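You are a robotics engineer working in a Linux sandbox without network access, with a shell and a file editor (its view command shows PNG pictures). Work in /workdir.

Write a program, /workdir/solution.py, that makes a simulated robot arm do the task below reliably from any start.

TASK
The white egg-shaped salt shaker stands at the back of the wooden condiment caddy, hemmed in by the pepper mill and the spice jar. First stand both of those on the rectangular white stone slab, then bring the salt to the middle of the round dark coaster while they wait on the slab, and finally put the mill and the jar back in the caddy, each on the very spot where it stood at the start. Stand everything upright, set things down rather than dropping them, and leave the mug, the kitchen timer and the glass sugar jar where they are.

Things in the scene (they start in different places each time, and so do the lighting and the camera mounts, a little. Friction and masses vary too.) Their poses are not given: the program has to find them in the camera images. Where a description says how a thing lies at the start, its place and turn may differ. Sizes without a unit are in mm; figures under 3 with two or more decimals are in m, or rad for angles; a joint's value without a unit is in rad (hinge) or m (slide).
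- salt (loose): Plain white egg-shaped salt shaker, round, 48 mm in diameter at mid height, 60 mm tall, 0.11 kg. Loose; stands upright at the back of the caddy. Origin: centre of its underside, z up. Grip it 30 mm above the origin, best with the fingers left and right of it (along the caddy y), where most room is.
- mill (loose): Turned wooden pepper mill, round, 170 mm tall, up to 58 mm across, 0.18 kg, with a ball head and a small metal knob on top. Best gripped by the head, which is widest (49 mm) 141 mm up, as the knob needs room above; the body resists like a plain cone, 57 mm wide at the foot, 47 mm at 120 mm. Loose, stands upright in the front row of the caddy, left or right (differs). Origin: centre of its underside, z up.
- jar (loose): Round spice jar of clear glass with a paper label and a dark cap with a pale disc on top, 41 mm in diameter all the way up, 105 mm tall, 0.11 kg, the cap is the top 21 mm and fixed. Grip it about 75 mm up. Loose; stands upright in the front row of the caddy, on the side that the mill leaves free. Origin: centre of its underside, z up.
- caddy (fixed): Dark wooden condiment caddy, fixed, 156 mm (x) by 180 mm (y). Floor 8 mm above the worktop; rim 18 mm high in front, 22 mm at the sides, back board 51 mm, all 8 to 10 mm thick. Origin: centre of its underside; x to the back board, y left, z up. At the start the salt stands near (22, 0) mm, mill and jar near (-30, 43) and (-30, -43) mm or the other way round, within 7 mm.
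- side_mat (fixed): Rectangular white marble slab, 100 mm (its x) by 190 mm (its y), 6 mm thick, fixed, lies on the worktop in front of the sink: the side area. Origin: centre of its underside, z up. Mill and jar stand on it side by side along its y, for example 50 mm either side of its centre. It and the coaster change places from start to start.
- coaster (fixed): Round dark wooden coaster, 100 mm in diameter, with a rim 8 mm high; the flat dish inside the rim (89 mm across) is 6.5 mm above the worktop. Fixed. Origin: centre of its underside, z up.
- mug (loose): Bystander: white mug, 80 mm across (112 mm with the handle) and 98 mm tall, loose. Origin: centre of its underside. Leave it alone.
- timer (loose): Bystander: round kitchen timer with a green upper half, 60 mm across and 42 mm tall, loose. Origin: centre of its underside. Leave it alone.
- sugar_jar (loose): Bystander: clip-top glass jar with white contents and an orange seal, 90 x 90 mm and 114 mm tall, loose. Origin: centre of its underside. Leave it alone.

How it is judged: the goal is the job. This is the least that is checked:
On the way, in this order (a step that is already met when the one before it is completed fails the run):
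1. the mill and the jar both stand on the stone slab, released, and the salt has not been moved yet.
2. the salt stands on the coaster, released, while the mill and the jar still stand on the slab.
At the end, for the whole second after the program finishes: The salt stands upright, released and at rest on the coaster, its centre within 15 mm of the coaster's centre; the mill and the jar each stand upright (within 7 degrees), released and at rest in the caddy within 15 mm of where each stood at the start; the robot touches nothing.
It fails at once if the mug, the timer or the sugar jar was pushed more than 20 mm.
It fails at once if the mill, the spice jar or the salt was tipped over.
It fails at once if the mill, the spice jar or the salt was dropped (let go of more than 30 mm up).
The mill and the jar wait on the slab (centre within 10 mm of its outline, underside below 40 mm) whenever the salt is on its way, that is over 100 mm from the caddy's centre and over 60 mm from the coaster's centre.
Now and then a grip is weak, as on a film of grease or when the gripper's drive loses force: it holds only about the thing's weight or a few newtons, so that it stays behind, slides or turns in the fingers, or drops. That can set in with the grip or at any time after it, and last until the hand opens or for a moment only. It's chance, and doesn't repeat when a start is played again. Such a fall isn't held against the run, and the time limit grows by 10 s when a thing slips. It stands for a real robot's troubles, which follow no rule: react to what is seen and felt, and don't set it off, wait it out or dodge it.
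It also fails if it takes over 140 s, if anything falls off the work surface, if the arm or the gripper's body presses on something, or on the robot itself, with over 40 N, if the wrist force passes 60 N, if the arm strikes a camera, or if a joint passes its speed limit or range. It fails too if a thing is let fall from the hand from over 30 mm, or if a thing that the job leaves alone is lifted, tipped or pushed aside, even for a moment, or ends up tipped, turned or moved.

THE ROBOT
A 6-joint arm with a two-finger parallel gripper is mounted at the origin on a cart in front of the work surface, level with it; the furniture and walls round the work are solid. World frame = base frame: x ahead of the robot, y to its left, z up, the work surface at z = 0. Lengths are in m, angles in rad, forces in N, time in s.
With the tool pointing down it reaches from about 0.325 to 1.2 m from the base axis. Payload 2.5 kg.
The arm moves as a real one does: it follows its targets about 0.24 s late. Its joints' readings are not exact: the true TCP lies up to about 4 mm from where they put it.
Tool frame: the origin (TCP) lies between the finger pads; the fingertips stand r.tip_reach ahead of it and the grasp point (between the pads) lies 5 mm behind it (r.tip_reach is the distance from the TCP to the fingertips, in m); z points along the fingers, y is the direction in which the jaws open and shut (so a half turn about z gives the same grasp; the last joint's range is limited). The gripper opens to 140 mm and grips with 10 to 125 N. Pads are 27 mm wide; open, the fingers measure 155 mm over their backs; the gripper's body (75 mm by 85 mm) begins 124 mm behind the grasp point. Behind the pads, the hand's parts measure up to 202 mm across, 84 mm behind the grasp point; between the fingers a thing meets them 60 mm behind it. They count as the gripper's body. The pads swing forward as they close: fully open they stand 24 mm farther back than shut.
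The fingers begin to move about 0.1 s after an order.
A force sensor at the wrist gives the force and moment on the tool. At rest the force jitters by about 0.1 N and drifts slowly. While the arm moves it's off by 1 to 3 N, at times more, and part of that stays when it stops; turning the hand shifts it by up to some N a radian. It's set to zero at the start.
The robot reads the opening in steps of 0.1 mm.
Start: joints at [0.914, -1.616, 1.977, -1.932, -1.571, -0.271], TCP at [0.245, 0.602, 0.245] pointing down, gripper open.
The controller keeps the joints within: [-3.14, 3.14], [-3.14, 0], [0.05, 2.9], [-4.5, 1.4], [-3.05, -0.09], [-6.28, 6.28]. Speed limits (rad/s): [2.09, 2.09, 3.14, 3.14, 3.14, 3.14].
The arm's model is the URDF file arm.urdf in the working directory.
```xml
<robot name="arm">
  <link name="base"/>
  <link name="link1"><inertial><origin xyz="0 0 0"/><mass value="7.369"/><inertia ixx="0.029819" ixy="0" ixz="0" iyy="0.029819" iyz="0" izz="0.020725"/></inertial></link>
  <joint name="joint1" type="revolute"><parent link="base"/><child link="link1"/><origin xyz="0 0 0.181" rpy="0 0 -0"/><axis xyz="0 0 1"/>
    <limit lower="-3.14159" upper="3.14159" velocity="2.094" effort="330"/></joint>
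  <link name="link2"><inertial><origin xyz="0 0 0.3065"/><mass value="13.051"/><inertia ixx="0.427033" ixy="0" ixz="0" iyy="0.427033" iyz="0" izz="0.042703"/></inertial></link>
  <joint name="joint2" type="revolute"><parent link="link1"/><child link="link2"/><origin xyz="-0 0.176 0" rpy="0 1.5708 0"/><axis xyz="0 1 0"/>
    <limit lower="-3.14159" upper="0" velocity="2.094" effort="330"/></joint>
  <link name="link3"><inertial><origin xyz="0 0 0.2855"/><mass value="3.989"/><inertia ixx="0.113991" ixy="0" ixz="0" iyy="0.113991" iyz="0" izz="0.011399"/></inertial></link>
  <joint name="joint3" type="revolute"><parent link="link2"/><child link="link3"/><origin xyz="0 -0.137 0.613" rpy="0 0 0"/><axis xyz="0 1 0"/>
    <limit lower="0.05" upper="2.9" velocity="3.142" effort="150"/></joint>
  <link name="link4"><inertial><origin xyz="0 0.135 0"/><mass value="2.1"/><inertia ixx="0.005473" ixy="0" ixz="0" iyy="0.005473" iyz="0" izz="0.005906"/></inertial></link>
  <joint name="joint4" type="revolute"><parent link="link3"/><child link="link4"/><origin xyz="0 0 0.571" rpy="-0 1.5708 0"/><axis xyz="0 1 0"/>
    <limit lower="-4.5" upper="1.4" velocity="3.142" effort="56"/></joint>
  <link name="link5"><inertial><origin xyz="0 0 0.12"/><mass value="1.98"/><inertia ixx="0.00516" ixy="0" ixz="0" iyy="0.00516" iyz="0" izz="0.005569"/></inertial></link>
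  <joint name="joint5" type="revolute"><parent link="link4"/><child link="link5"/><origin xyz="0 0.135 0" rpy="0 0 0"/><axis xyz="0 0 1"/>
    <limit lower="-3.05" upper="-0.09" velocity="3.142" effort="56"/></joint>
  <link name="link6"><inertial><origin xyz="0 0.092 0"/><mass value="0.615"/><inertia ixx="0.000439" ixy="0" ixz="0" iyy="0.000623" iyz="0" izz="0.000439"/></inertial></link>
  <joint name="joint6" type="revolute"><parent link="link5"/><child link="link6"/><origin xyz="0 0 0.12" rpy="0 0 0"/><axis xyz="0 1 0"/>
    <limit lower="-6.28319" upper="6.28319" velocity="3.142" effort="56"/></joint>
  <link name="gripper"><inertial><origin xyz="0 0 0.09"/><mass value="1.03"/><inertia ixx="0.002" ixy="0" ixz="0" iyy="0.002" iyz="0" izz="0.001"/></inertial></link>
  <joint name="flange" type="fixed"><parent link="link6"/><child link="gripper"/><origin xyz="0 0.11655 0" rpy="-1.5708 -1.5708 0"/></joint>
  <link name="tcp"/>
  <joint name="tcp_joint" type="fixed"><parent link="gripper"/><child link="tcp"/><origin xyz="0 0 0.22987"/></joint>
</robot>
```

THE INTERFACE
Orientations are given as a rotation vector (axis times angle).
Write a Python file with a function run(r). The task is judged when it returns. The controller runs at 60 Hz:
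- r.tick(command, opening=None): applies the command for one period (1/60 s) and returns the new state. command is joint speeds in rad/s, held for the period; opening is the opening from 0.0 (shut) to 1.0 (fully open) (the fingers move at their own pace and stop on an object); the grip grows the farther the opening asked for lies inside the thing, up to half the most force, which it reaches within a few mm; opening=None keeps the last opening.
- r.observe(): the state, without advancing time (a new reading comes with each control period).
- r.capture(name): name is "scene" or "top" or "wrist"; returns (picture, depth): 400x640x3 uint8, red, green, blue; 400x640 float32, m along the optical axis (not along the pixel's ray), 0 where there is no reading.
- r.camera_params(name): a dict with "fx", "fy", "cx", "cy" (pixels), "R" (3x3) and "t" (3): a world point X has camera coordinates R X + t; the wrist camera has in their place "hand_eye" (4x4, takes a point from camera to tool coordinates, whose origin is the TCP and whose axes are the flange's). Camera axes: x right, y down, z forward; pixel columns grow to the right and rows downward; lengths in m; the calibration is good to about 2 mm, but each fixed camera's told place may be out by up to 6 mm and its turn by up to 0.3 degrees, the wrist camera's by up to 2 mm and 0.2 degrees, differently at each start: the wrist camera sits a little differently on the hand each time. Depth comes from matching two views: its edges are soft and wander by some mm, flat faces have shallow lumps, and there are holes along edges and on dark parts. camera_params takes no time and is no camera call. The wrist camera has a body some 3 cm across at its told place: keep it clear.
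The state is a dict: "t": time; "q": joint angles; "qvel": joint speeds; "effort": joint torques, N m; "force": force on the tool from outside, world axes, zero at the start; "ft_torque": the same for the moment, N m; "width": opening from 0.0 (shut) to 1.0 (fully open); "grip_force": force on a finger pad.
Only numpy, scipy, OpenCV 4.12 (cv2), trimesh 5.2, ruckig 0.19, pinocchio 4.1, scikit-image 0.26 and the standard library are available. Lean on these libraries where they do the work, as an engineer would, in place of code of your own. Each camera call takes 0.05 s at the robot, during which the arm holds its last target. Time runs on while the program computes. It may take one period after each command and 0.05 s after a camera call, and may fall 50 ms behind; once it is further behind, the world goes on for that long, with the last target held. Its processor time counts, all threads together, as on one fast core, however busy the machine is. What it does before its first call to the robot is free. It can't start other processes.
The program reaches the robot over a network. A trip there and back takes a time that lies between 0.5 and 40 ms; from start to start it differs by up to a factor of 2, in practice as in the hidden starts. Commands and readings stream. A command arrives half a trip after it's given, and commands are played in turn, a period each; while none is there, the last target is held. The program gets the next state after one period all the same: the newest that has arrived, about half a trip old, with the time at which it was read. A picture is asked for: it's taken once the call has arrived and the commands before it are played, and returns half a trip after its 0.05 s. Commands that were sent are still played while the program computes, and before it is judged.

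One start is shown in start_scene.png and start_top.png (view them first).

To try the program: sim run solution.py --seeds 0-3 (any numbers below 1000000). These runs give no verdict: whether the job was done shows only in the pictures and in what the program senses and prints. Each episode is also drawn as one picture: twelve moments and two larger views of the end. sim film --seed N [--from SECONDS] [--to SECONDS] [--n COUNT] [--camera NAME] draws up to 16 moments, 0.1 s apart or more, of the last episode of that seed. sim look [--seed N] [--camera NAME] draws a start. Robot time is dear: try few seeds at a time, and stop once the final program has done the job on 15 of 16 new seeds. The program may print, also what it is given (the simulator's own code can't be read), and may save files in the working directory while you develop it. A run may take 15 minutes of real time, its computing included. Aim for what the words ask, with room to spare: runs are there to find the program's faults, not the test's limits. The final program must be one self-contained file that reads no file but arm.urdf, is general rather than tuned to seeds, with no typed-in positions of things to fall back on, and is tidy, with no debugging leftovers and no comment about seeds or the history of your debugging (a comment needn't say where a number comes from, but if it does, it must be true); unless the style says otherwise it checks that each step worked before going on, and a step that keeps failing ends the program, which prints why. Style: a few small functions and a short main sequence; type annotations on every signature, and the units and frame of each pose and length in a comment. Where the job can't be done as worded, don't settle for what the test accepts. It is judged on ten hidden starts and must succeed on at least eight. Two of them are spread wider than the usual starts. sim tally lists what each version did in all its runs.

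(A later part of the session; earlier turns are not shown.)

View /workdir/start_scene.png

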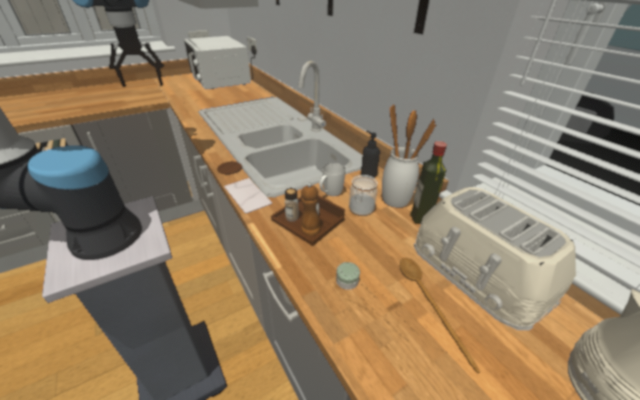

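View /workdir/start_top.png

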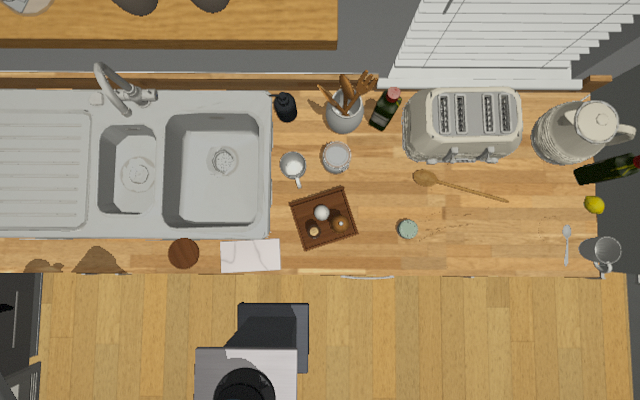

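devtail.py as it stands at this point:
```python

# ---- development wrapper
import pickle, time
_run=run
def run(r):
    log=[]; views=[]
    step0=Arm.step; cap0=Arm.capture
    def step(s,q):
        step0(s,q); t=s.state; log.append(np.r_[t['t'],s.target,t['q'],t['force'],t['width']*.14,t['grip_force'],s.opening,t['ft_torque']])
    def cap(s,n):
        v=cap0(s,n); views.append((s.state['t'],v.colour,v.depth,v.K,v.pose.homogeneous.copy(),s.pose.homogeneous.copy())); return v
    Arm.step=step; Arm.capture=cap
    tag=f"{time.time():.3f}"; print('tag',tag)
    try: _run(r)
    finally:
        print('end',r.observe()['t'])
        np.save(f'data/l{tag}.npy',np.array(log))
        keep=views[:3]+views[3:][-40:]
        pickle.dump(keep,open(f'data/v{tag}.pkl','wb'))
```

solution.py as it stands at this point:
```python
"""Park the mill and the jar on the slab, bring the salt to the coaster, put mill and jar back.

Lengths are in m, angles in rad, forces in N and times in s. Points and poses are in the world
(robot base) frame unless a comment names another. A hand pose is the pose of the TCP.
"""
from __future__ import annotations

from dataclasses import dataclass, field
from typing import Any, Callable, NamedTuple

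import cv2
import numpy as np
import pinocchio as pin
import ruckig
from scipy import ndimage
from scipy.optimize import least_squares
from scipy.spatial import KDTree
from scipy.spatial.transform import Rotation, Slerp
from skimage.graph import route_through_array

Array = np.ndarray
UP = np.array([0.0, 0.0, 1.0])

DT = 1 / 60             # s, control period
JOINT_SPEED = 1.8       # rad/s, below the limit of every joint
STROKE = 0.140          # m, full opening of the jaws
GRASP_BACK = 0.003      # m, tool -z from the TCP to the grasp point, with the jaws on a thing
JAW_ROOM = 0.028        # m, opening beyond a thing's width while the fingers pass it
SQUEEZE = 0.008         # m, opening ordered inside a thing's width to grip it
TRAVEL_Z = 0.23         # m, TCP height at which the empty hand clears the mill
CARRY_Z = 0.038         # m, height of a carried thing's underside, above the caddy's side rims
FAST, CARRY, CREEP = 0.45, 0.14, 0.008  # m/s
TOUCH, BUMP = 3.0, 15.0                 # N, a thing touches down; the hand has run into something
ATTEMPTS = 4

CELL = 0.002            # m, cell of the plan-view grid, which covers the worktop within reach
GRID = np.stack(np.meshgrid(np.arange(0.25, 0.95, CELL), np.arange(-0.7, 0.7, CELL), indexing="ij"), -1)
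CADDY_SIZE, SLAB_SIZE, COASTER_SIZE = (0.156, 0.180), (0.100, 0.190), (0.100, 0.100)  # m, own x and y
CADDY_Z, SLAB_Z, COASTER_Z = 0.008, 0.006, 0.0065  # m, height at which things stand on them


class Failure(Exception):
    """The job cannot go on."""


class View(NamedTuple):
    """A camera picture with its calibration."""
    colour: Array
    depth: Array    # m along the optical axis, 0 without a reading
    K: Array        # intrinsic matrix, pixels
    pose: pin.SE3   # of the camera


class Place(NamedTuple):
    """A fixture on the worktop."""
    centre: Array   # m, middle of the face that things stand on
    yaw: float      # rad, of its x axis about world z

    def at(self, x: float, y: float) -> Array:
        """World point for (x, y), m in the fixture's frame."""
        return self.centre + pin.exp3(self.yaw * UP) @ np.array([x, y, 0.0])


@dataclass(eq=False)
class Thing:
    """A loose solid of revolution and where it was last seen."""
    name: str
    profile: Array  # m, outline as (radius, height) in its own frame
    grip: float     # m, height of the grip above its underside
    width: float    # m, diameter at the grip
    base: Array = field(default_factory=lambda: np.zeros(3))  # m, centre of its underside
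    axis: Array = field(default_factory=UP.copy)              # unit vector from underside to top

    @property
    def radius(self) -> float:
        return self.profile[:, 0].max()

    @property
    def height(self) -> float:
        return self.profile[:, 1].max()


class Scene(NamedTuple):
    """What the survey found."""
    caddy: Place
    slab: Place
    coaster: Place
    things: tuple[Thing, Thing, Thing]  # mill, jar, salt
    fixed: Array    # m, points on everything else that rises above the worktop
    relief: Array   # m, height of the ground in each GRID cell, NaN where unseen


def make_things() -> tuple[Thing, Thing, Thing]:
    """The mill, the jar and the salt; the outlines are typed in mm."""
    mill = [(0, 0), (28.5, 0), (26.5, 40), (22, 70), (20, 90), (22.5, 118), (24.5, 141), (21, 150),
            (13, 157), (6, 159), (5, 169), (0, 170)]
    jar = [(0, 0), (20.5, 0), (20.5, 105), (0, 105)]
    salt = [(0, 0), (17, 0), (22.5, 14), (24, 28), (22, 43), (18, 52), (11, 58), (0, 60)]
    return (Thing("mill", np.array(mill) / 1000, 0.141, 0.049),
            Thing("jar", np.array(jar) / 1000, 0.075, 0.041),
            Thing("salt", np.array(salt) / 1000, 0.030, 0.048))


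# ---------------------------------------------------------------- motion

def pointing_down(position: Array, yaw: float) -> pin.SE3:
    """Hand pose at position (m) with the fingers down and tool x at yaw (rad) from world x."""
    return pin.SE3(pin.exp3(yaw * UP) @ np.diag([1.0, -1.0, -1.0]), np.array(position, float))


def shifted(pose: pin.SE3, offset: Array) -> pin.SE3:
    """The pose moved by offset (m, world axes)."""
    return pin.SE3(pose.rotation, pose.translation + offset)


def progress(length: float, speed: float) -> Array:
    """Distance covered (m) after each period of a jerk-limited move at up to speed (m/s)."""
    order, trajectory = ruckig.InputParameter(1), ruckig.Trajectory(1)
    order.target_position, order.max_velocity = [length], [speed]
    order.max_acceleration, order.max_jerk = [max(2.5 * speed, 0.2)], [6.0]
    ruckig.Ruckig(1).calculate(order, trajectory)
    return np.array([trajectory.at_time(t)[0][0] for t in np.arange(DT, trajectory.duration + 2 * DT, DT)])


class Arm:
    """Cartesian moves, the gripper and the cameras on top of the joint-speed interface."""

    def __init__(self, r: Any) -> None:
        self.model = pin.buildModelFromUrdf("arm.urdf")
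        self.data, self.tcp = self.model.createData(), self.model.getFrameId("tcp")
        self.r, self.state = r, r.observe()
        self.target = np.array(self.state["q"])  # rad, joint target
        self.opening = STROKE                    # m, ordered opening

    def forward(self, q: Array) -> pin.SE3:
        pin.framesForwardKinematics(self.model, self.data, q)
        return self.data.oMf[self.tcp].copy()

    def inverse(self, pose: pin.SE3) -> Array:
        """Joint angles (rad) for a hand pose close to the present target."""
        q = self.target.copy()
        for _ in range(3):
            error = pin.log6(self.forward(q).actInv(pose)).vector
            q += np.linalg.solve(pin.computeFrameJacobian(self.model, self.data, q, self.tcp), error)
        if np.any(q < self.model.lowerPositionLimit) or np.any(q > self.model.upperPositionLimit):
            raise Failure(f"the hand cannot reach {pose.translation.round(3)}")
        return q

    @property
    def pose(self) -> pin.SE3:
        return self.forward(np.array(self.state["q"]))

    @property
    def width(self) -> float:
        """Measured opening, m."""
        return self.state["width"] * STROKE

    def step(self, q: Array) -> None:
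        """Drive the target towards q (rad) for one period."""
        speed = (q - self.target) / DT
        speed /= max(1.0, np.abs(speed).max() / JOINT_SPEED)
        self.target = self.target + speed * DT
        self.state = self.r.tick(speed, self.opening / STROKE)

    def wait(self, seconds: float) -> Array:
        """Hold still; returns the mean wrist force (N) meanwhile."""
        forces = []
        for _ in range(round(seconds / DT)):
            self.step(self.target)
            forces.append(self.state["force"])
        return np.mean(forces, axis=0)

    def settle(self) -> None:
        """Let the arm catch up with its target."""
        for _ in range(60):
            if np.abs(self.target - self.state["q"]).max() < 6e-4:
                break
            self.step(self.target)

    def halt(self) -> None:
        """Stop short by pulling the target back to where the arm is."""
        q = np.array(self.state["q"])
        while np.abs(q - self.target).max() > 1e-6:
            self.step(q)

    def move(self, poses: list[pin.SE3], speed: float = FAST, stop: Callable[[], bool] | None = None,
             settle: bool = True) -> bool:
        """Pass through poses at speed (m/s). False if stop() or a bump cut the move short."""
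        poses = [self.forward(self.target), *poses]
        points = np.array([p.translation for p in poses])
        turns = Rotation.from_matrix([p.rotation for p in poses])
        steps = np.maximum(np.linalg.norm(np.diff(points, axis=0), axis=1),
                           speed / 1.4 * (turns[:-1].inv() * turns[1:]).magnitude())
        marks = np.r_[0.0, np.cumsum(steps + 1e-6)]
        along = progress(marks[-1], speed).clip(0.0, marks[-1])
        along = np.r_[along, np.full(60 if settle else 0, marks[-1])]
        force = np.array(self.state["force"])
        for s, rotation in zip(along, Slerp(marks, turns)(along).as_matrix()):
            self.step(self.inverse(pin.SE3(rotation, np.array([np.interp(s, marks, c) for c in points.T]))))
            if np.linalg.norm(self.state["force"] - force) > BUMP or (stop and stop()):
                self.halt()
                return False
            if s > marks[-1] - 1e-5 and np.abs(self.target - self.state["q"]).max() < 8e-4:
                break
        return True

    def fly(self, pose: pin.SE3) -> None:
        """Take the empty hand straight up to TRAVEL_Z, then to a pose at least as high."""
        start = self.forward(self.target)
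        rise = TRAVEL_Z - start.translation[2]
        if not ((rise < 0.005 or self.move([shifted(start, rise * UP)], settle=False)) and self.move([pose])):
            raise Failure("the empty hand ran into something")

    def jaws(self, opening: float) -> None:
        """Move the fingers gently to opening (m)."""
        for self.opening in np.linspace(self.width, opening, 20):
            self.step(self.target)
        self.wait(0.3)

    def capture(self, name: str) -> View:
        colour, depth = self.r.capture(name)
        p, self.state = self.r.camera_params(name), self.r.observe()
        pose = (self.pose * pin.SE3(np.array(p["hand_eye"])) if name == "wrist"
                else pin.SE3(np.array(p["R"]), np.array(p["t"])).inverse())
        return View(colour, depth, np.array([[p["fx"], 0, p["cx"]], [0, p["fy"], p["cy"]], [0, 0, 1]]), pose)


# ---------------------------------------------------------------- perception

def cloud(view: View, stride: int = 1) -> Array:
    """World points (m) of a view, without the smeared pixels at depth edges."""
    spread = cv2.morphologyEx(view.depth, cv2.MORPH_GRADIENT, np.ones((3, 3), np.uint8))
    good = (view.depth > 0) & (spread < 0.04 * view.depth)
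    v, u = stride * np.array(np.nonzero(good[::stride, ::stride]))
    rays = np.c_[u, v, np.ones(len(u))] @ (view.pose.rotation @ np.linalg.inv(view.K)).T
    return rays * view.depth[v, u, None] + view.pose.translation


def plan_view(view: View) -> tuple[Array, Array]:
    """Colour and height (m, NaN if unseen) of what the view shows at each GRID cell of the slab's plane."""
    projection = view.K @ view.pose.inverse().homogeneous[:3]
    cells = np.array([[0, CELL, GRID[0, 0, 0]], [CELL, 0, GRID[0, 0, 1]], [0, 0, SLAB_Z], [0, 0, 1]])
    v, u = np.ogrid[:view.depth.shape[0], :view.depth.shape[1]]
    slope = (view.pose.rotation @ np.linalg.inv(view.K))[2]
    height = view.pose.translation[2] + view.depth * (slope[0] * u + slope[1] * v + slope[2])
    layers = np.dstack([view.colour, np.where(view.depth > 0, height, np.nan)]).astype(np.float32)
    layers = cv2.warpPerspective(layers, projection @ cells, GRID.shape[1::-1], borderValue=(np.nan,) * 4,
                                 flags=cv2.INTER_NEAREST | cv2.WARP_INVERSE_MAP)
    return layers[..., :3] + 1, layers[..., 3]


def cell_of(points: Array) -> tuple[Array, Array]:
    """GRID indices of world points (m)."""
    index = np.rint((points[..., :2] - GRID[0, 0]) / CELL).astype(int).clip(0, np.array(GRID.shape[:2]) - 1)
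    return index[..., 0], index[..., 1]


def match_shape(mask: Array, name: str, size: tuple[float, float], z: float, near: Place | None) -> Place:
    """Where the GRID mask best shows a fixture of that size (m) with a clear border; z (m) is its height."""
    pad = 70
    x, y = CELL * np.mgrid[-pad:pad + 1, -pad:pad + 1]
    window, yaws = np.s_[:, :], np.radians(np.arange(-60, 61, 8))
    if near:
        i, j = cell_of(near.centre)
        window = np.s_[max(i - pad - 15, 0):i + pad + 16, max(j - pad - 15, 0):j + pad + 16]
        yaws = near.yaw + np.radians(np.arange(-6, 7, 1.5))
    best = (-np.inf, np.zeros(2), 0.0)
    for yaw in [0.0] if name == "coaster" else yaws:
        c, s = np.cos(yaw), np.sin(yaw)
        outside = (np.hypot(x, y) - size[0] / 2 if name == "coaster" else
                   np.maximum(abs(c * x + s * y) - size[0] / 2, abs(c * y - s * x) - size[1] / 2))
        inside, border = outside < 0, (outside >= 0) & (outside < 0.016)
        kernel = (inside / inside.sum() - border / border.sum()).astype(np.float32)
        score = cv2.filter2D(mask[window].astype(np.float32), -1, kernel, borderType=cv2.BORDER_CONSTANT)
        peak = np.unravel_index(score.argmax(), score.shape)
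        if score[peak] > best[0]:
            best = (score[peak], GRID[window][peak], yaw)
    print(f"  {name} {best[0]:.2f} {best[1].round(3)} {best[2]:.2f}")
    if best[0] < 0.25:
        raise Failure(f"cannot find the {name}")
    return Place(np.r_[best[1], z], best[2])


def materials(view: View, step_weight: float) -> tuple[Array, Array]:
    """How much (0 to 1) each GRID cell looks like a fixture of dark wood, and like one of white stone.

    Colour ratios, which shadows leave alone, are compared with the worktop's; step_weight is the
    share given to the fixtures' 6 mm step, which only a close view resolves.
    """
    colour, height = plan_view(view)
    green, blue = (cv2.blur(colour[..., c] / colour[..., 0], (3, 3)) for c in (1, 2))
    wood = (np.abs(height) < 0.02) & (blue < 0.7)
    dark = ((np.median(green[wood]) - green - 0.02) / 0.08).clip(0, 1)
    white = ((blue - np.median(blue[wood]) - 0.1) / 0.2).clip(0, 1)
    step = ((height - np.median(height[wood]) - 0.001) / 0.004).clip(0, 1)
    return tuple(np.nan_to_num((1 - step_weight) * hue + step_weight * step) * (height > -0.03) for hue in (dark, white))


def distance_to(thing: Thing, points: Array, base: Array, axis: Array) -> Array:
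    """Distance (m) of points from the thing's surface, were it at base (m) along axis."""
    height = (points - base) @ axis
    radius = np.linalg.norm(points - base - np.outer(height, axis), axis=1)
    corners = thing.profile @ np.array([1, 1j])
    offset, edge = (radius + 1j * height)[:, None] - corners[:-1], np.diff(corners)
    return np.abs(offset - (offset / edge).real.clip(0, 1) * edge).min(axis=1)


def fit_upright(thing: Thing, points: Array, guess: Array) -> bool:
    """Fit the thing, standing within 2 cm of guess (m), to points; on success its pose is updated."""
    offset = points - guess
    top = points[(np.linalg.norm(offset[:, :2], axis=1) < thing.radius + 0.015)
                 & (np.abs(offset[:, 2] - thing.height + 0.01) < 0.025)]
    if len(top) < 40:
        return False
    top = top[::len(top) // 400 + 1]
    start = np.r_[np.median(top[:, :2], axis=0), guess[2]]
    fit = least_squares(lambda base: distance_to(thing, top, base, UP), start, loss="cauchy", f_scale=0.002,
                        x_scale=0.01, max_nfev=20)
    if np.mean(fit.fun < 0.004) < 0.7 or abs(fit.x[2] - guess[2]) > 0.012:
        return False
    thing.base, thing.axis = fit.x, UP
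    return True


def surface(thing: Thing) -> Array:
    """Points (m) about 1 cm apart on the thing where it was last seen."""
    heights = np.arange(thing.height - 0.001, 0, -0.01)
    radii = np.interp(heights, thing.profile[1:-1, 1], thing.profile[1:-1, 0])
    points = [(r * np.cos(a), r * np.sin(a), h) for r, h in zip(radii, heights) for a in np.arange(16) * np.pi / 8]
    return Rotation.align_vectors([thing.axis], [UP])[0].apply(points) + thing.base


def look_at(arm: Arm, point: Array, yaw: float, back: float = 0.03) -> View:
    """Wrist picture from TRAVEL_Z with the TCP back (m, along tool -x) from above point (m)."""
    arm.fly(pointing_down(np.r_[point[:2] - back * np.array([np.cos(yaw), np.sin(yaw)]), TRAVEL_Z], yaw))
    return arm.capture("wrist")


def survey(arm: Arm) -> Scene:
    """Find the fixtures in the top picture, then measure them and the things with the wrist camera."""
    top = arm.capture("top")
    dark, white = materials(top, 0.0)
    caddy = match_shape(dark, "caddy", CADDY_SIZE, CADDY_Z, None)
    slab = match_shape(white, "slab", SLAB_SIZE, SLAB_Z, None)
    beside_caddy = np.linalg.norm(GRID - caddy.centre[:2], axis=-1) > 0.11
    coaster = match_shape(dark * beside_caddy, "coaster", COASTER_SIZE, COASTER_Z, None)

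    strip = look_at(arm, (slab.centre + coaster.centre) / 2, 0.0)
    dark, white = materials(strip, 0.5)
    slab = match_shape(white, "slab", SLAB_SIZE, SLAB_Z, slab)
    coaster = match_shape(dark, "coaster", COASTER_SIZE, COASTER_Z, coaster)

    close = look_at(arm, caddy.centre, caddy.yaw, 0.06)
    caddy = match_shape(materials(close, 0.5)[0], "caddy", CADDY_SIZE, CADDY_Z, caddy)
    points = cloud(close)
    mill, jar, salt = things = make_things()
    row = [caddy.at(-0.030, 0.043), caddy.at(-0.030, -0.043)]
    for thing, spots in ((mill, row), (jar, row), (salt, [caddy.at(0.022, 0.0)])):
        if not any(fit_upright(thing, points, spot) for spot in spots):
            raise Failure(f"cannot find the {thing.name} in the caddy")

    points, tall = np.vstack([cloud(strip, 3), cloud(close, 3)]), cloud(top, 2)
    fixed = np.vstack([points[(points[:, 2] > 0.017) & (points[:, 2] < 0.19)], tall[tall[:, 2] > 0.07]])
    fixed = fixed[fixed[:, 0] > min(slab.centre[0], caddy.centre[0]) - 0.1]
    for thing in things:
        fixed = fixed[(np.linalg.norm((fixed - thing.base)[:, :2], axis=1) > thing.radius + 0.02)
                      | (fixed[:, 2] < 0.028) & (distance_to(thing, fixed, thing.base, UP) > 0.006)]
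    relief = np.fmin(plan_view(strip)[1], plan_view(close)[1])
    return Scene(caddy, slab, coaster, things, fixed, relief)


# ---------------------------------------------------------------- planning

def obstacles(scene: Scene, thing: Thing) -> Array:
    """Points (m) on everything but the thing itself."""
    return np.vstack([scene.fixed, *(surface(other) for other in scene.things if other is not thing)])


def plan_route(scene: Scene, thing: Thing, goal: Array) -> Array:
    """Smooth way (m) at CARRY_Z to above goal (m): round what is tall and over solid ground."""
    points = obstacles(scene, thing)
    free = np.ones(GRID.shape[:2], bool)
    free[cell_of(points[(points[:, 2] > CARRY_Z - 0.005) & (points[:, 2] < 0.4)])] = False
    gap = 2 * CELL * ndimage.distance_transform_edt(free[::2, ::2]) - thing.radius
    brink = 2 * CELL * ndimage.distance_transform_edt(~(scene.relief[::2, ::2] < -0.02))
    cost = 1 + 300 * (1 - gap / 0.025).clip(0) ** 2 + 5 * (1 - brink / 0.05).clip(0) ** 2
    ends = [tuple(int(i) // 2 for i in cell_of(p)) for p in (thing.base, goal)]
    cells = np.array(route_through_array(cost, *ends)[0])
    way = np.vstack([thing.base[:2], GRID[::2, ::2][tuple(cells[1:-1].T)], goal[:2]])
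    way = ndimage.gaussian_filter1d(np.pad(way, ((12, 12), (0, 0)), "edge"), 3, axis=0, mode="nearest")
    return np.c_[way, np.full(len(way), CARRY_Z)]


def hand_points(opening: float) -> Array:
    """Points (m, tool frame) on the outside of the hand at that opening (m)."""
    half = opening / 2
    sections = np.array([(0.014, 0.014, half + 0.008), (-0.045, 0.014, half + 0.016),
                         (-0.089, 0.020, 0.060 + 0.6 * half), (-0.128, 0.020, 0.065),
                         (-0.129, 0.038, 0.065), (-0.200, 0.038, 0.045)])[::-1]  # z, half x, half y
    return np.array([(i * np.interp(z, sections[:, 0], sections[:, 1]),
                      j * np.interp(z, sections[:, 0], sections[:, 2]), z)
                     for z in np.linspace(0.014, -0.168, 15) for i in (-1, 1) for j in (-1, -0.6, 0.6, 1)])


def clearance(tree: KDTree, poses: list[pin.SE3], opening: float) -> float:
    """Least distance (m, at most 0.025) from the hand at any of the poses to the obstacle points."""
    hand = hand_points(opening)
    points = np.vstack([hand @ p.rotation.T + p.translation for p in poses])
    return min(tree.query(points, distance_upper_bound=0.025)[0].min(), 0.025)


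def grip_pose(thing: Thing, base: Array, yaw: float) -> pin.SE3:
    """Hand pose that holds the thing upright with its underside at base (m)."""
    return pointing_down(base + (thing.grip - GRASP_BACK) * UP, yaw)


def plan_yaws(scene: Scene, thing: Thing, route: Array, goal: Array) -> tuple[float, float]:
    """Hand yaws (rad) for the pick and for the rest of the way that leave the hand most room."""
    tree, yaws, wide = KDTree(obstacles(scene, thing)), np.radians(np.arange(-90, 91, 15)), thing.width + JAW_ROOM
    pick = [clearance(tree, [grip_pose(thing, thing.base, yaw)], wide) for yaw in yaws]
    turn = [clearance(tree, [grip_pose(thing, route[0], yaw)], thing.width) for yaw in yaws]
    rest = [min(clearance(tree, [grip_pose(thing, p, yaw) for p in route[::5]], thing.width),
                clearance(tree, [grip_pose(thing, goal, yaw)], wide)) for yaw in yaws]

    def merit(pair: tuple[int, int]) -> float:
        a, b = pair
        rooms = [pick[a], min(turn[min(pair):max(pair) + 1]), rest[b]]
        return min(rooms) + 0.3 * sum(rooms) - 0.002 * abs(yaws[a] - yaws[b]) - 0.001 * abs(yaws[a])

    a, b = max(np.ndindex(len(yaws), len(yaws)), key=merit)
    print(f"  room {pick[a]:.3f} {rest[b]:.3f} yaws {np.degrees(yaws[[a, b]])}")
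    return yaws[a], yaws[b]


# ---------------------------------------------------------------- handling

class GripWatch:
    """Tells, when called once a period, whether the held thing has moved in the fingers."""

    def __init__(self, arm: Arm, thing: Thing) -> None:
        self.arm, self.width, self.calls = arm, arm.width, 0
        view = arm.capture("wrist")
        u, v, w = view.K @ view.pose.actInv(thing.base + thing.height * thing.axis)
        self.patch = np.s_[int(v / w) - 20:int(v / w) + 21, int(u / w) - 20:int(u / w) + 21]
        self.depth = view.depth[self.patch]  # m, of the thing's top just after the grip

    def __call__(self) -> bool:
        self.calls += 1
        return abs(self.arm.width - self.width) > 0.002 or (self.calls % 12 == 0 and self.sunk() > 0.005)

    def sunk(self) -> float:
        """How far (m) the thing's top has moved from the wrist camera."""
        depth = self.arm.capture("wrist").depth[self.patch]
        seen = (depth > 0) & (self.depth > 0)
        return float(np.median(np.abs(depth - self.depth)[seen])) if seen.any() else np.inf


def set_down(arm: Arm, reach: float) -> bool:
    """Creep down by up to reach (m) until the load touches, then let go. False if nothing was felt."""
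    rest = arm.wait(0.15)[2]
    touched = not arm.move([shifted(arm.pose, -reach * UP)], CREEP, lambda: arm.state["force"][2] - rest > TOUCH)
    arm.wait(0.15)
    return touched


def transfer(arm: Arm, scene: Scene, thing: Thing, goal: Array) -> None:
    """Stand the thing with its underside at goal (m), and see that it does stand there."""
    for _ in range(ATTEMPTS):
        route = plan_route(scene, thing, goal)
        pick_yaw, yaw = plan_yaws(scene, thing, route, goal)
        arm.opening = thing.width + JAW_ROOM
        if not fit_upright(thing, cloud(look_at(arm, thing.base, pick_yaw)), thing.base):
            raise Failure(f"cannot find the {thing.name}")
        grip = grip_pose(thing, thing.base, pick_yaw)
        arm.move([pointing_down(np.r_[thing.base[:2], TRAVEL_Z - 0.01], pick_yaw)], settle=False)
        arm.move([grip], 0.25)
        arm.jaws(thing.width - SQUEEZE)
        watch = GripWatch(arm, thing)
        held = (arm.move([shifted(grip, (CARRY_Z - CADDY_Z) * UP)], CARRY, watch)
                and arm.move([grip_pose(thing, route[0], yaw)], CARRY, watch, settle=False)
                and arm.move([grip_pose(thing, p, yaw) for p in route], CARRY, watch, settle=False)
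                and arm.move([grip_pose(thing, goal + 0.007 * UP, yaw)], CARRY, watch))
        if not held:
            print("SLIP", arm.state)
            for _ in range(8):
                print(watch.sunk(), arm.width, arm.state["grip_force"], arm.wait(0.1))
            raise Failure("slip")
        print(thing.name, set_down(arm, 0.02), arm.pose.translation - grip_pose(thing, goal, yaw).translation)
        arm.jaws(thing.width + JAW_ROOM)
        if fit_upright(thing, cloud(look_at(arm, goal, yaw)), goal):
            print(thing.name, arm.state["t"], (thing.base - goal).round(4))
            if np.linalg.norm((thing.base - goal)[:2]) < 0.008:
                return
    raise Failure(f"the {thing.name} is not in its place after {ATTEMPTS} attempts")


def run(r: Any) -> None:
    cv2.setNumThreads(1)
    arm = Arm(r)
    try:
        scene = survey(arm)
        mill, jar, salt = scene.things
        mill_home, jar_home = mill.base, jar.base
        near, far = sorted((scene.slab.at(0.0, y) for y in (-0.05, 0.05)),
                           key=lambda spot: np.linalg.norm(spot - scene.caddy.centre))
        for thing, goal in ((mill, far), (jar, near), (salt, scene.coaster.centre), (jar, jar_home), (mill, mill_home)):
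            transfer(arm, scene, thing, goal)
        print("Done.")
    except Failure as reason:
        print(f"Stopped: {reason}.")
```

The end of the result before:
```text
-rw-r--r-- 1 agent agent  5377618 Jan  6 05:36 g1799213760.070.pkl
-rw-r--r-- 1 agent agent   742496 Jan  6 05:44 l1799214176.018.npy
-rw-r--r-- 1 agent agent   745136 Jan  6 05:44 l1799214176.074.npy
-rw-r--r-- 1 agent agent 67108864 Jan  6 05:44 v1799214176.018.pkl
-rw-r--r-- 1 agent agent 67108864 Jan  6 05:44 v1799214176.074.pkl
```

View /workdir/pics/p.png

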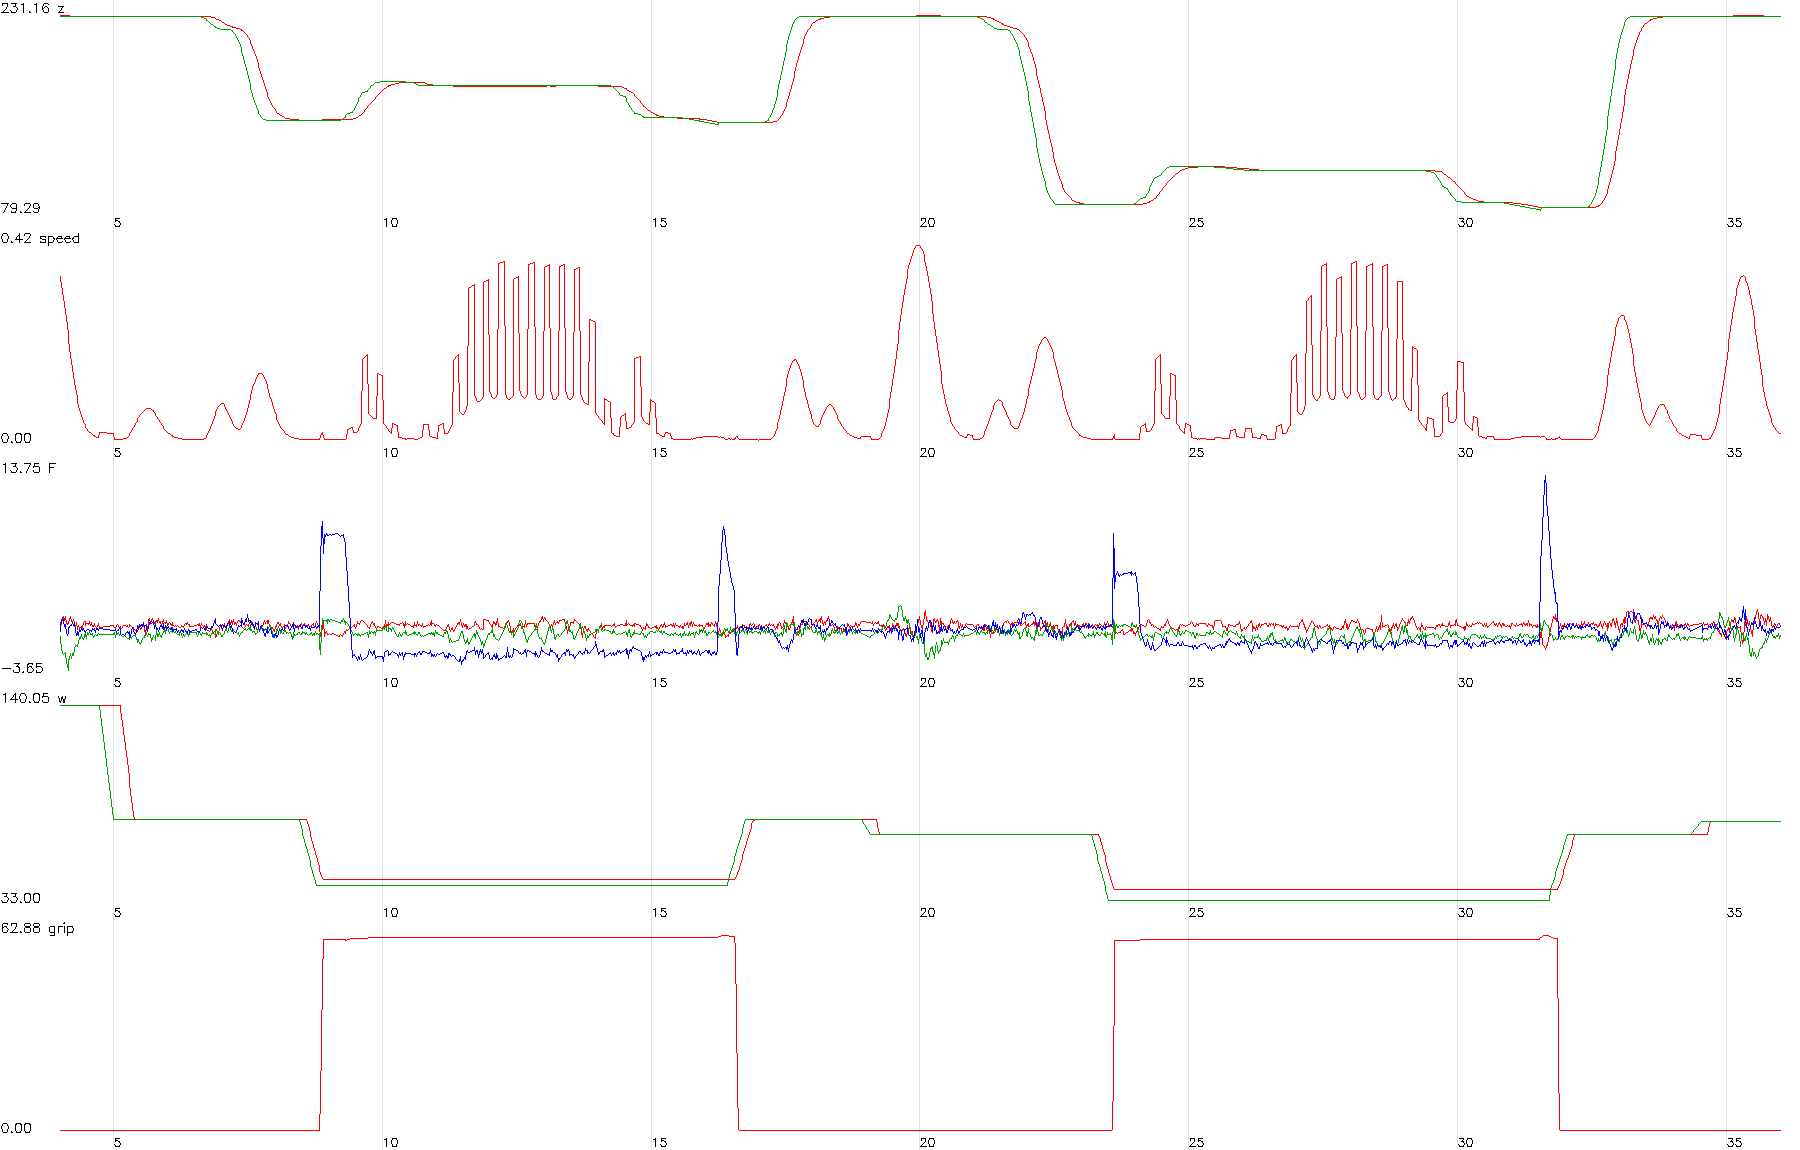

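```bash
cd /workdir; rm data/v*.pkl; python - <<'E'
s=open('solution.py').read()
def rep(a,b):
    global s
    assert a in s,a
    s=s.replace(a,b)
rep('SQUEEZE = 0.008','SQUEEZE = 0.010')
rep('''def cloud(view: View, stride: int = 1) -> Array:
    """World points (m) of a view, without the smeared pixels at depth edges."""''','''def cloud(view: View, stride: int = 1, edges: bool = False) -> Array:
    """World points (m) of a view, with or without the smeared pixels at depth edges."""''')
rep('(spread < 0.04 * view.depth)','(edges | (spread < 0.04 * view.depth))')
a=s.index('def look_at'); b=s.index('def survey')
s=s[:a]+'''def look_at(arm: Arm, point: Array, yaw: float) -> View:
    """Picture from TRAVEL_Z with the wrist camera straight above point (m) and the hand at yaw (rad)."""
    hand = pointing_down(np.r_[point[:2], TRAVEL_Z], yaw)
    camera = hand.rotation @ np.array(arm.r.camera_params("wrist")["hand_eye"])[:3, 3]
    arm.fly(shifted(hand, -camera * [1, 1, 0]))
    return arm.capture("wrist")


'''+s[b:]
rep('(slab.centre + coaster.centre) / 2, 0.0)','(slab.centre + coaster.centre) / 2 + [0.04, 0, 0], 0.0)')
rep('look_at(arm, caddy.centre, caddy.yaw, 0.06)','look_at(arm, caddy.centre, caddy.yaw)')
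rep('points = cloud(close)\n','points = cloud(close, edges=True)\n')
rep('cloud(look_at(arm, thing.base, pick_yaw))','cloud(look_at(arm, thing.base, pick_yaw), edges=True)')
rep('cloud(look_at(arm, goal, yaw))','cloud(look_at(arm, goal, yaw), edges=True)')
rep('''            print("SLIP", arm.state)
            for _ in range(8):
                print(watch.sunk(), arm.width, arm.state["grip_force"], arm.wait(0.1))
            raise Failure("slip")
''','''            print("SLIP", thing.name, arm.state["t"], arm.pose.translation)
            for _ in range(3):
                print(watch.sunk(), arm.width, arm.state["grip_force"], arm.wait(0.1))
            thing.base = np.r_[arm.pose.translation[:2], 0.006]
            if arm.width > arm.opening + 0.002:
                set_down(arm, arm.pose.translation[2] - thing.grip)
            arm.jaws(thing.width + JAW_ROOM)
            if not fit_upright(thing, cloud(look_at(arm, thing.base, yaw), edges=True), thing.base):
                raise Failure("lost")
            continue
''')
rep('goal + 0.007 * UP','goal + 0.010 * UP')
open('solution.py','w').write(s)
E
cat > devtail.py <<'E'

# ---- development wrapper
import pickle, time, builtins
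_run=run
def run(r):
    log=[]; views=[]; marks=[]
    step0=Arm.step; cap0=Arm.capture
    def step(s,q):
        step0(s,q); t=s.state; log.append(np.r_[t['t'],s.target,t['q'],t['force'],t['width']*.14,t['grip_force'],s.opening,t['ft_torque']])
    def cap(s,n):
        v=cap0(s,n); views.append((s.state['t'],v.colour,v.depth,v.K,v.pose.homogeneous.copy(),s.pose.homogeneous.copy())); return v
    def pr(*a):
        if 'slip' in str(a[0]).lower(): marks.append(len(views))
        builtins.print(f"[{r.observe()['t']:.1f}]",*a)
    globals()['print']=pr
    Arm.step=step; Arm.capture=cap
    tag=f"{time.time():.3f}"[5:]; print('tag',tag)
    try: _run(r)
    finally:
        np.save(f'data/l{tag}.npy',np.array(log))
        idx=sorted({0,1,2,len(views)-1}|{i for m in marks for i in range(m-3,m+8)})
        pickle.dump([views[i] for i in idx if i<len(views)][:32],open(f'data/v{tag}.pkl','wb'))
E
cat solution.py devtail.py > dev.py; time sim run dev.py --seeds 2-9
```

```text
seed 2: ran (94.97 s, 0.93 s of it while the program computed)
  peaks (forces smoothed over 0.04 s; joint_speed as a share of its limit): {'wrist_N': 15.46, 'joint_speed': 0.57}
  printed:
    [0.0] tag 14359.581
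    [0.3]   caddy 0.55 [ 0.572 -0.374] -0.21
    [0.5]   slab 0.71 [ 0.444 -0.012] -0.07
    [0.5]   coaster 0.92 [0.448 0.228] 0.00
    [2.9]   slab 0.74 [ 0.44  -0.012] -0.10
    [2.9]   coaster 0.86 [0.44  0.228] 0.00
    [5.2]   caddy 0.50 [ 0.572 -0.376] -0.24
    [5.4]   room 0.025 0.025 yaws [0. 0.]
    [18.4] mill True [ 3.09424899e-04 -6.72670176e-05  2.40364988e-03]
    [21.3] mill 21.275 [ 0.0002 -0.0003  0.0018]
    [21.3]   room 0.025 0.025 yaws [45. 45.]
    [35.7] jar True [ 0.00036631 -0.00022166  0.00188543]
    [38.7] jar 38.725 [-0.0021  0.0019  0.0018]
    [38.8]   room 0.025 0.004 yaws [-15. -15.]
    [55.6] salt True [5.58571464e-04 7.29145798e-05 3.83941806e-03]
    [58.7] salt 58.6917 [0.0001 0.0009 0.0038]
    [58.8]   room 0.025 0.025 yaws [45. 45.]
    [73.3] jar True [ 0.00016818 -0.00020195  0.00030837]
    [76.2] jar 76.2167 [-0.0014  0.001  -0.    ]
    [76.3]   room 0.025 0.025 yaws [0. 0.]
    [90.9] mill True [ 1.70138856e-04 -4.48474787e-05  7.84147911e-04]
    [93.7] mill 93.6583 [-0.0001  0.0009 -0.0001]
    [93.7] Done.
seed 3: ran (94.27 s, 0.91 s of it while the program computed)
  peaks (forces smoothed over 0.04 s; joint_speed as a share of its limit): {'wrist_N': 16.52, 'joint_speed': 0.55}
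  printed:
    [0.0] tag 14359.532
    [0.3]   caddy 0.62 [ 0.59 -0.36] 0.21
    [0.5]   slab 0.73 [ 0.444 -0.042] -0.07
    [0.5]   coaster 0.90 [0.438 0.21 ] 0.00
    [3.0]   slab 0.75 [ 0.446 -0.032] -0.07
    [3.0]   coaster 0.88 [0.436 0.218] 0.00
    [5.2]   caddy 0.50 [ 0.594 -0.348] 0.29
    [5.4]   room 0.025 0.025 yaws [0. 0.]
    [19.5] mill True [ 0.0004084  -0.00010981  0.0031704 ]
    [22.4] mill 22.375 [ 0.0006 -0.0002  0.0028]
    [22.4]   room 0.025 0.025 yaws [-45. -60.]
    [35.8] jar True [ 0.00048897 -0.00032697  0.00296515]
    [38.8] jar 38.7917 [-0.0003  0.0005  0.0026]
    [38.9]   room 0.025 0.011 yaws [15. 15.]
    [55.5] salt True [6.14057434e-04 6.17907582e-05 4.55062332e-03]
    [58.6] salt 58.5917 [-0.0002  0.0015  0.0043]
    [58.7]   room 0.025 0.025 yaws [45. 45.]
    [72.0] jar True [ 0.00026575 -0.00027355  0.00017822]
    [74.9] jar 74.9333 [-0.0007  0.0004 -0.0001]
    [75.0]   room 0.025 0.025 yaws [0. 0.]
    [90.2] mill True [ 2.06091449e-04 -8.20321919e-05  7.24597773e-04]
    [93.0] mill 92.9583 [0.0002 0.0007 0.0002]
    [93.0] Done.
seed 4: ran (94.67 s, 0.95 s of it while the program computed)
  peaks (forces smoothed over 0.04 s; joint_speed as a share of its limit): {'wrist_N': 16.28, 'joint_speed': 0.57}
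  printed:
    [0.0] tag 14359.503
    [0.3]   caddy 0.53 [ 0.544 -0.352] -0.63
    [0.5]   slab 0.71 [ 0.442 -0.016] -0.07
    [0.5]   coaster 0.84 [0.44  0.214] 0.00
    [3.0]   slab 0.73 [ 0.448 -0.016] -0.07
    [3.0]   coaster 0.84 [0.442 0.216] 0.00
    [5.1]   caddy 0.52 [ 0.556 -0.354] -0.58
    [5.3]   room 0.025 0.025 yaws [0. 0.]
    [18.7] mill True [ 0.00040106 -0.00011379  0.00196053]
    [21.6] mill 21.575 [-0.0003 -0.0002  0.0012]
    [21.6]   room 0.025 0.025 yaws [45. 45.]
    [35.7] jar True [ 0.00050231 -0.00030475  0.00162911]
    [38.7] jar 38.725 [-0.0012  0.0021  0.0014]
    [38.8]   room 0.025 0.003 yaws [-30. -30.]
    [55.6] salt True [6.72403886e-04 7.59916881e-05 3.52247109e-03]
    [58.7] salt 58.7 [0.0013 0.0019 0.0032]
    [58.8]   room 0.025 0.025 yaws [45. 45.]
    [73.1] jar True [ 0.0002263  -0.00028434  0.00023066]
    [76.0] jar 76.025 [-0.0005  0.0021 -0.0001]
    [76.1]   room 0.025 0.025 yaws [0. 0.]
    [90.5] mill True [ 2.35474278e-04 -6.87367910e-05  4.16083271e-04]
    [93.3] mill 93.35 [ 0.0001  0.0008 -0.    ]
    [93.3] Done.
seed 5: ran (93.55 s, 0.89 s of it while the program computed)
  peaks (forces smoothed over 0.04 s; joint_speed as a share of its limit): {'wrist_N': 15.7, 'joint_speed': 0.57}
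  printed:
    [0.0] tag 14359.581
    [0.3]   caddy 0.45 [ 0.51  -0.226] -0.07
    [0.5]   slab 0.65 [0.438 0.212] -0.07
    [0.5]   coaster 0.90 [0.438 0.   ] 0.00
    [2.9]   slab 0.70 [0.438 0.216] -0.10
    [2.9]   coaster 0.90 [0.44  0.002] 0.00
    [4.8]   caddy 0.49 [ 0.518 -0.224] -0.04
    [5.0]   room 0.025 0.025 yaws [0. 0.]
    [19.8] mill True [ 4.41729030e-04 -1.28564603e-05  1.98594415e-03]
    [22.6] mill 22.6083 [0.0006 0.0001 0.0014]
    [22.7]   room 0.025 0.025 yaws [-60. -60.]
    [36.6] jar True [ 5.46282345e-04 -2.37669955e-06  1.31120293e-03]
    [39.6] jar 39.6083 [0.0012 0.0002 0.0011]
    [39.7]   room 0.025 0.025 yaws [0. 0.]
    [53.0] salt True [ 0.00058422 -0.00023978  0.00320344]
    [56.1] salt 56.1 [0.0002 0.0005 0.0027]
    [56.2]   room 0.025 0.025 yaws [45. 45.]
    [70.1] jar True [ 0.0003596  -0.00029067  0.00049825]
    [73.1] jar 73.075 [ 0.0011 -0.0008  0.    ]
    [73.2]   room 0.025 0.025 yaws [0. 0.]
    [89.4] mill True [ 2.55885380e-04 -8.57081221e-05  6.75861256e-04]
    [92.2] mill 92.2417 [-0.0007  0.001   0.0002]
    [92.2] Done.
seed 6: ran (98.27 s, 0.92 s of it while the program computed)
  peaks (forces smoothed over 0.04 s; joint_speed as a share of its limit): {'wrist_N': 11.55, 'joint_speed': 0.57}
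  printed:
    [0.0] tag 14488.366
    [0.3]   caddy 0.60 [ 0.626 -0.256] 0.35
    [0.5]   slab 0.59 [0.446 0.218] -0.07
    [0.5]   coaster 0.92 [ 0.444 -0.038] 0.00
    [3.0]   slab 0.63 [0.444 0.226] -0.02
    [3.0]   coaster 0.88 [ 0.446 -0.034] 0.00
    [5.1]   caddy 0.48 [ 0.632 -0.25 ] 0.40
    [5.3]   room 0.025 0.025 yaws [0. 0.]
    [20.1] mill True [4.99889608e-04 5.62890129e-05 5.35088947e-03]
    [22.9] mill 22.875 [-0.0003 -0.      0.0047]
    [23.0]   room 0.025 0.025 yaws [45. 45.]
    [39.2] jar True [5.49261185e-04 8.19381513e-06 4.92089215e-03]
    [42.2] jar 42.2417 [-0.0009 -0.0002  0.0048]
    [42.3]   room 0.009 0.023 yaws [15. 15.]
    [55.4] salt True [ 6.48654956e-05 -1.98612277e-05  6.03491638e-03]
    [58.5] salt 58.525 [0.0006 0.0009 0.0064]
    [58.6]   room 0.025 0.025 yaws [-45. -45.]
    [75.0] jar True [ 0.00025909 -0.00019981  0.00036379]
    [78.0] jar 77.975 [ 0.0012  0.0013 -0.    ]
    [78.1]   room 0.025 0.025 yaws [0. 0.]
    [94.2] mill True [ 0.00033931 -0.00011538  0.00083384]
    [97.0] mill 96.95 [-0.0007  0.0002  0.0001]
    [97.0] Done.
seed 7: ran (89.22 s, 0.85 s of it while the program computed)
  peaks (forces smoothed over 0.04 s; joint_speed as a share of its limit): {'wrist_N': 14.97, 'joint_speed': 0.53}
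  printed:
    [0.0] tag 14495.223
    [0.2]   caddy 0.66 [ 0.62  -0.254] 0.07
    [0.4]   slab 0.72 [ 0.446 -0.022] 0.07
    [0.4]   coaster 0.91 [0.442 0.23 ] 0.00
    [2.9]   slab 0.74 [ 0.446 -0.018] 0.10
    [2.9]   coaster 0.88 [0.438 0.234] 0.00
    [5.0]   caddy 0.50 [ 0.622 -0.254] 0.04
    [5.1]   room 0.025 0.025 yaws [0. 0.]
    [17.2] mill True [ 0.00044817 -0.00011287  0.00346627]
    [20.1] mill 20.0583 [0.0005 0.0004 0.003 ]
    [20.1]   room 0.025 0.025 yaws [60. 60.]
    [33.4] jar True [ 0.00049734 -0.00028904  0.00335212]
    [36.4] jar 36.3917 [-0.003   0.0013  0.003 ]
    [36.5]   room 0.025 0.010 yaws [ 0. 15.]
    [52.7] salt True [0.00072716 0.00012024 0.00541453]
    [55.8] salt 55.8 [-0.0003  0.0018  0.0051]
    [55.9]   room 0.025 0.025 yaws [-45. -45.]
    [69.3] jar True [ 0.00029201 -0.00023685  0.00016625]
    [72.2] jar 72.2333 [ 0.0005  0.001  -0.0001]
    [72.3]   room 0.025 0.025 yaws [0. 0.]
    [85.1] mill True [ 2.74233625e-04 -8.78222160e-05  7.21116375e-04]
    [87.9] mill 87.9 [ 0.0003  0.0008 -0.    ]
    [87.9] Done.
seed 8: ran (100.39 s, 0.92 s of it while the program computed)
  peaks (forces smoothed over 0.04 s; joint_speed as a share of its limit): {'wrist_N': 20.9, 'joint_speed': 0.57}
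  printed:
    [0.0] tag 14496.426
    [0.3]   caddy 0.38 [ 0.602 -0.332] 0.07
    [0.4]   slab 0.60 [0.444 0.212] -0.07
    [0.4]   coaster 0.87 [ 0.438 -0.022] 0.00
    [2.9]   slab 0.65 [0.444 0.216] -0.02
    [2.9]   coaster 0.88 [ 0.44  -0.018] 0.00
    [5.1]   caddy 0.50 [ 0.592 -0.33 ] 0.10
    [5.3]   room 0.025 0.025 yaws [0. 0.]
    [20.4] mill True [ 2.98216089e-04 -4.09399197e-06  2.52117041e-03]
    [23.2] mill 23.2417 [ 0.0005 -0.0009  0.0021]
    [23.3]   room 0.025 0.025 yaws [45. 45.]
    [40.1] jar True [ 5.29832575e-04 -1.29188747e-05  2.25908791e-03]
    [43.1] jar 43.15 [-0.0015  0.0023  0.002 ]
    [43.2]   room 0.025 0.025 yaws [0. 0.]
    [57.5] salt True [ 0.00090434 -0.00042499  0.00202412]
    [60.6] salt 60.6333 [-0.0016  0.002   0.0033]
    [60.7]   room 0.025 0.025 yaws [-45. -45.]
    [77.0] jar True [ 0.0001729  -0.00017022  0.0003494 ]
    [80.0] jar 80.0 [0.0014 0.0032 0.    ]
    [80.1]   room 0.025 0.025 yaws [0. 0.]
    [96.3] mill True [ 2.10145811e-04 -1.72156578e-05  7.04367160e-04]
    [99.1] mill 99.0833 [ 0.0001 -0.     -0.0001]
    [99.1] Done.
seed 9: ran (104.73 s, 0.95 s of it while the program computed)
  peaks (forces smoothed over 0.04 s; joint_speed as a share of its limit): {'wrist_N': 14.99, 'joint_speed': 0.58}
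  printed:
    [0.0] tag 14519.939
    [0.3]   caddy 0.57 [ 0.518 -0.408] 0.07
    [0.5]   slab 0.62 [0.452 0.234] 0.07
    [0.5]   coaster 0.95 [ 0.446 -0.02 ] 0.00
    [3.0]   slab 0.64 [0.444 0.234] 0.12
    [3.0]   coaster 0.85 [ 0.44  -0.022] 0.00
    [5.3]   caddy 0.46 [ 0.52  -0.412] 0.10
    [5.5]   room 0.025 0.025 yaws [0. 0.]
    [21.1] mill True [4.52164683e-04 1.34301817e-05 4.13100443e-03]
    [23.9] mill 23.9417 [ 0.0004 -0.0002  0.0034]
    [24.0]   room 0.025 0.025 yaws [60. 60.]
    [41.8] jar True [5.96946009e-04 1.83238688e-05 3.46150982e-03]
    [44.8] jar 44.7667 [-0.0009 -0.0012  0.0034]
    [44.9]   room 0.025 0.025 yaws [15. 15.]
    [59.5] salt True [ 0.00062767 -0.00030124  0.00535211]
    [62.6] salt 62.575 [-0.0001 -0.0002  0.0049]
    [62.7]   room 0.025 0.025 yaws [-45. -45.]
    [80.0] jar True [ 0.00024318 -0.0003624   0.00043677]
    [83.0] jar 82.9667 [0.0004 0.0001 0.    ]
    [83.1]   room 0.025 0.025 yaws [0. 0.]
    [100.6] mill True [ 0.00018203 -0.00013906  0.00122589]
    [103.4] mill 103.4167 [-0.0005  0.0005  0.0004]
    [103.4] Done.
seed 2 drawn, picture: /workdir/pics/film_18_2.png
seed 3 drawn, picture: /workdir/pics/film_18_3.png
seed 4 drawn, picture: /workdir/pics/film_18_4.png
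seed 5 drawn, picture: /workdir/pics/film_18_5.png
seed 6 drawn, picture: /workdir/pics/film_18_6.png
seed 7 drawn, picture: /workdir/pics/film_18_7.png
seed 8 drawn, picture: /workdir/pics/film_18_8.png
seed 9 drawn, picture: /workdir/pics/film_18_9.png
8 run

real	6m24.541s
user	0m0.022s
sys	0m0.004s
```

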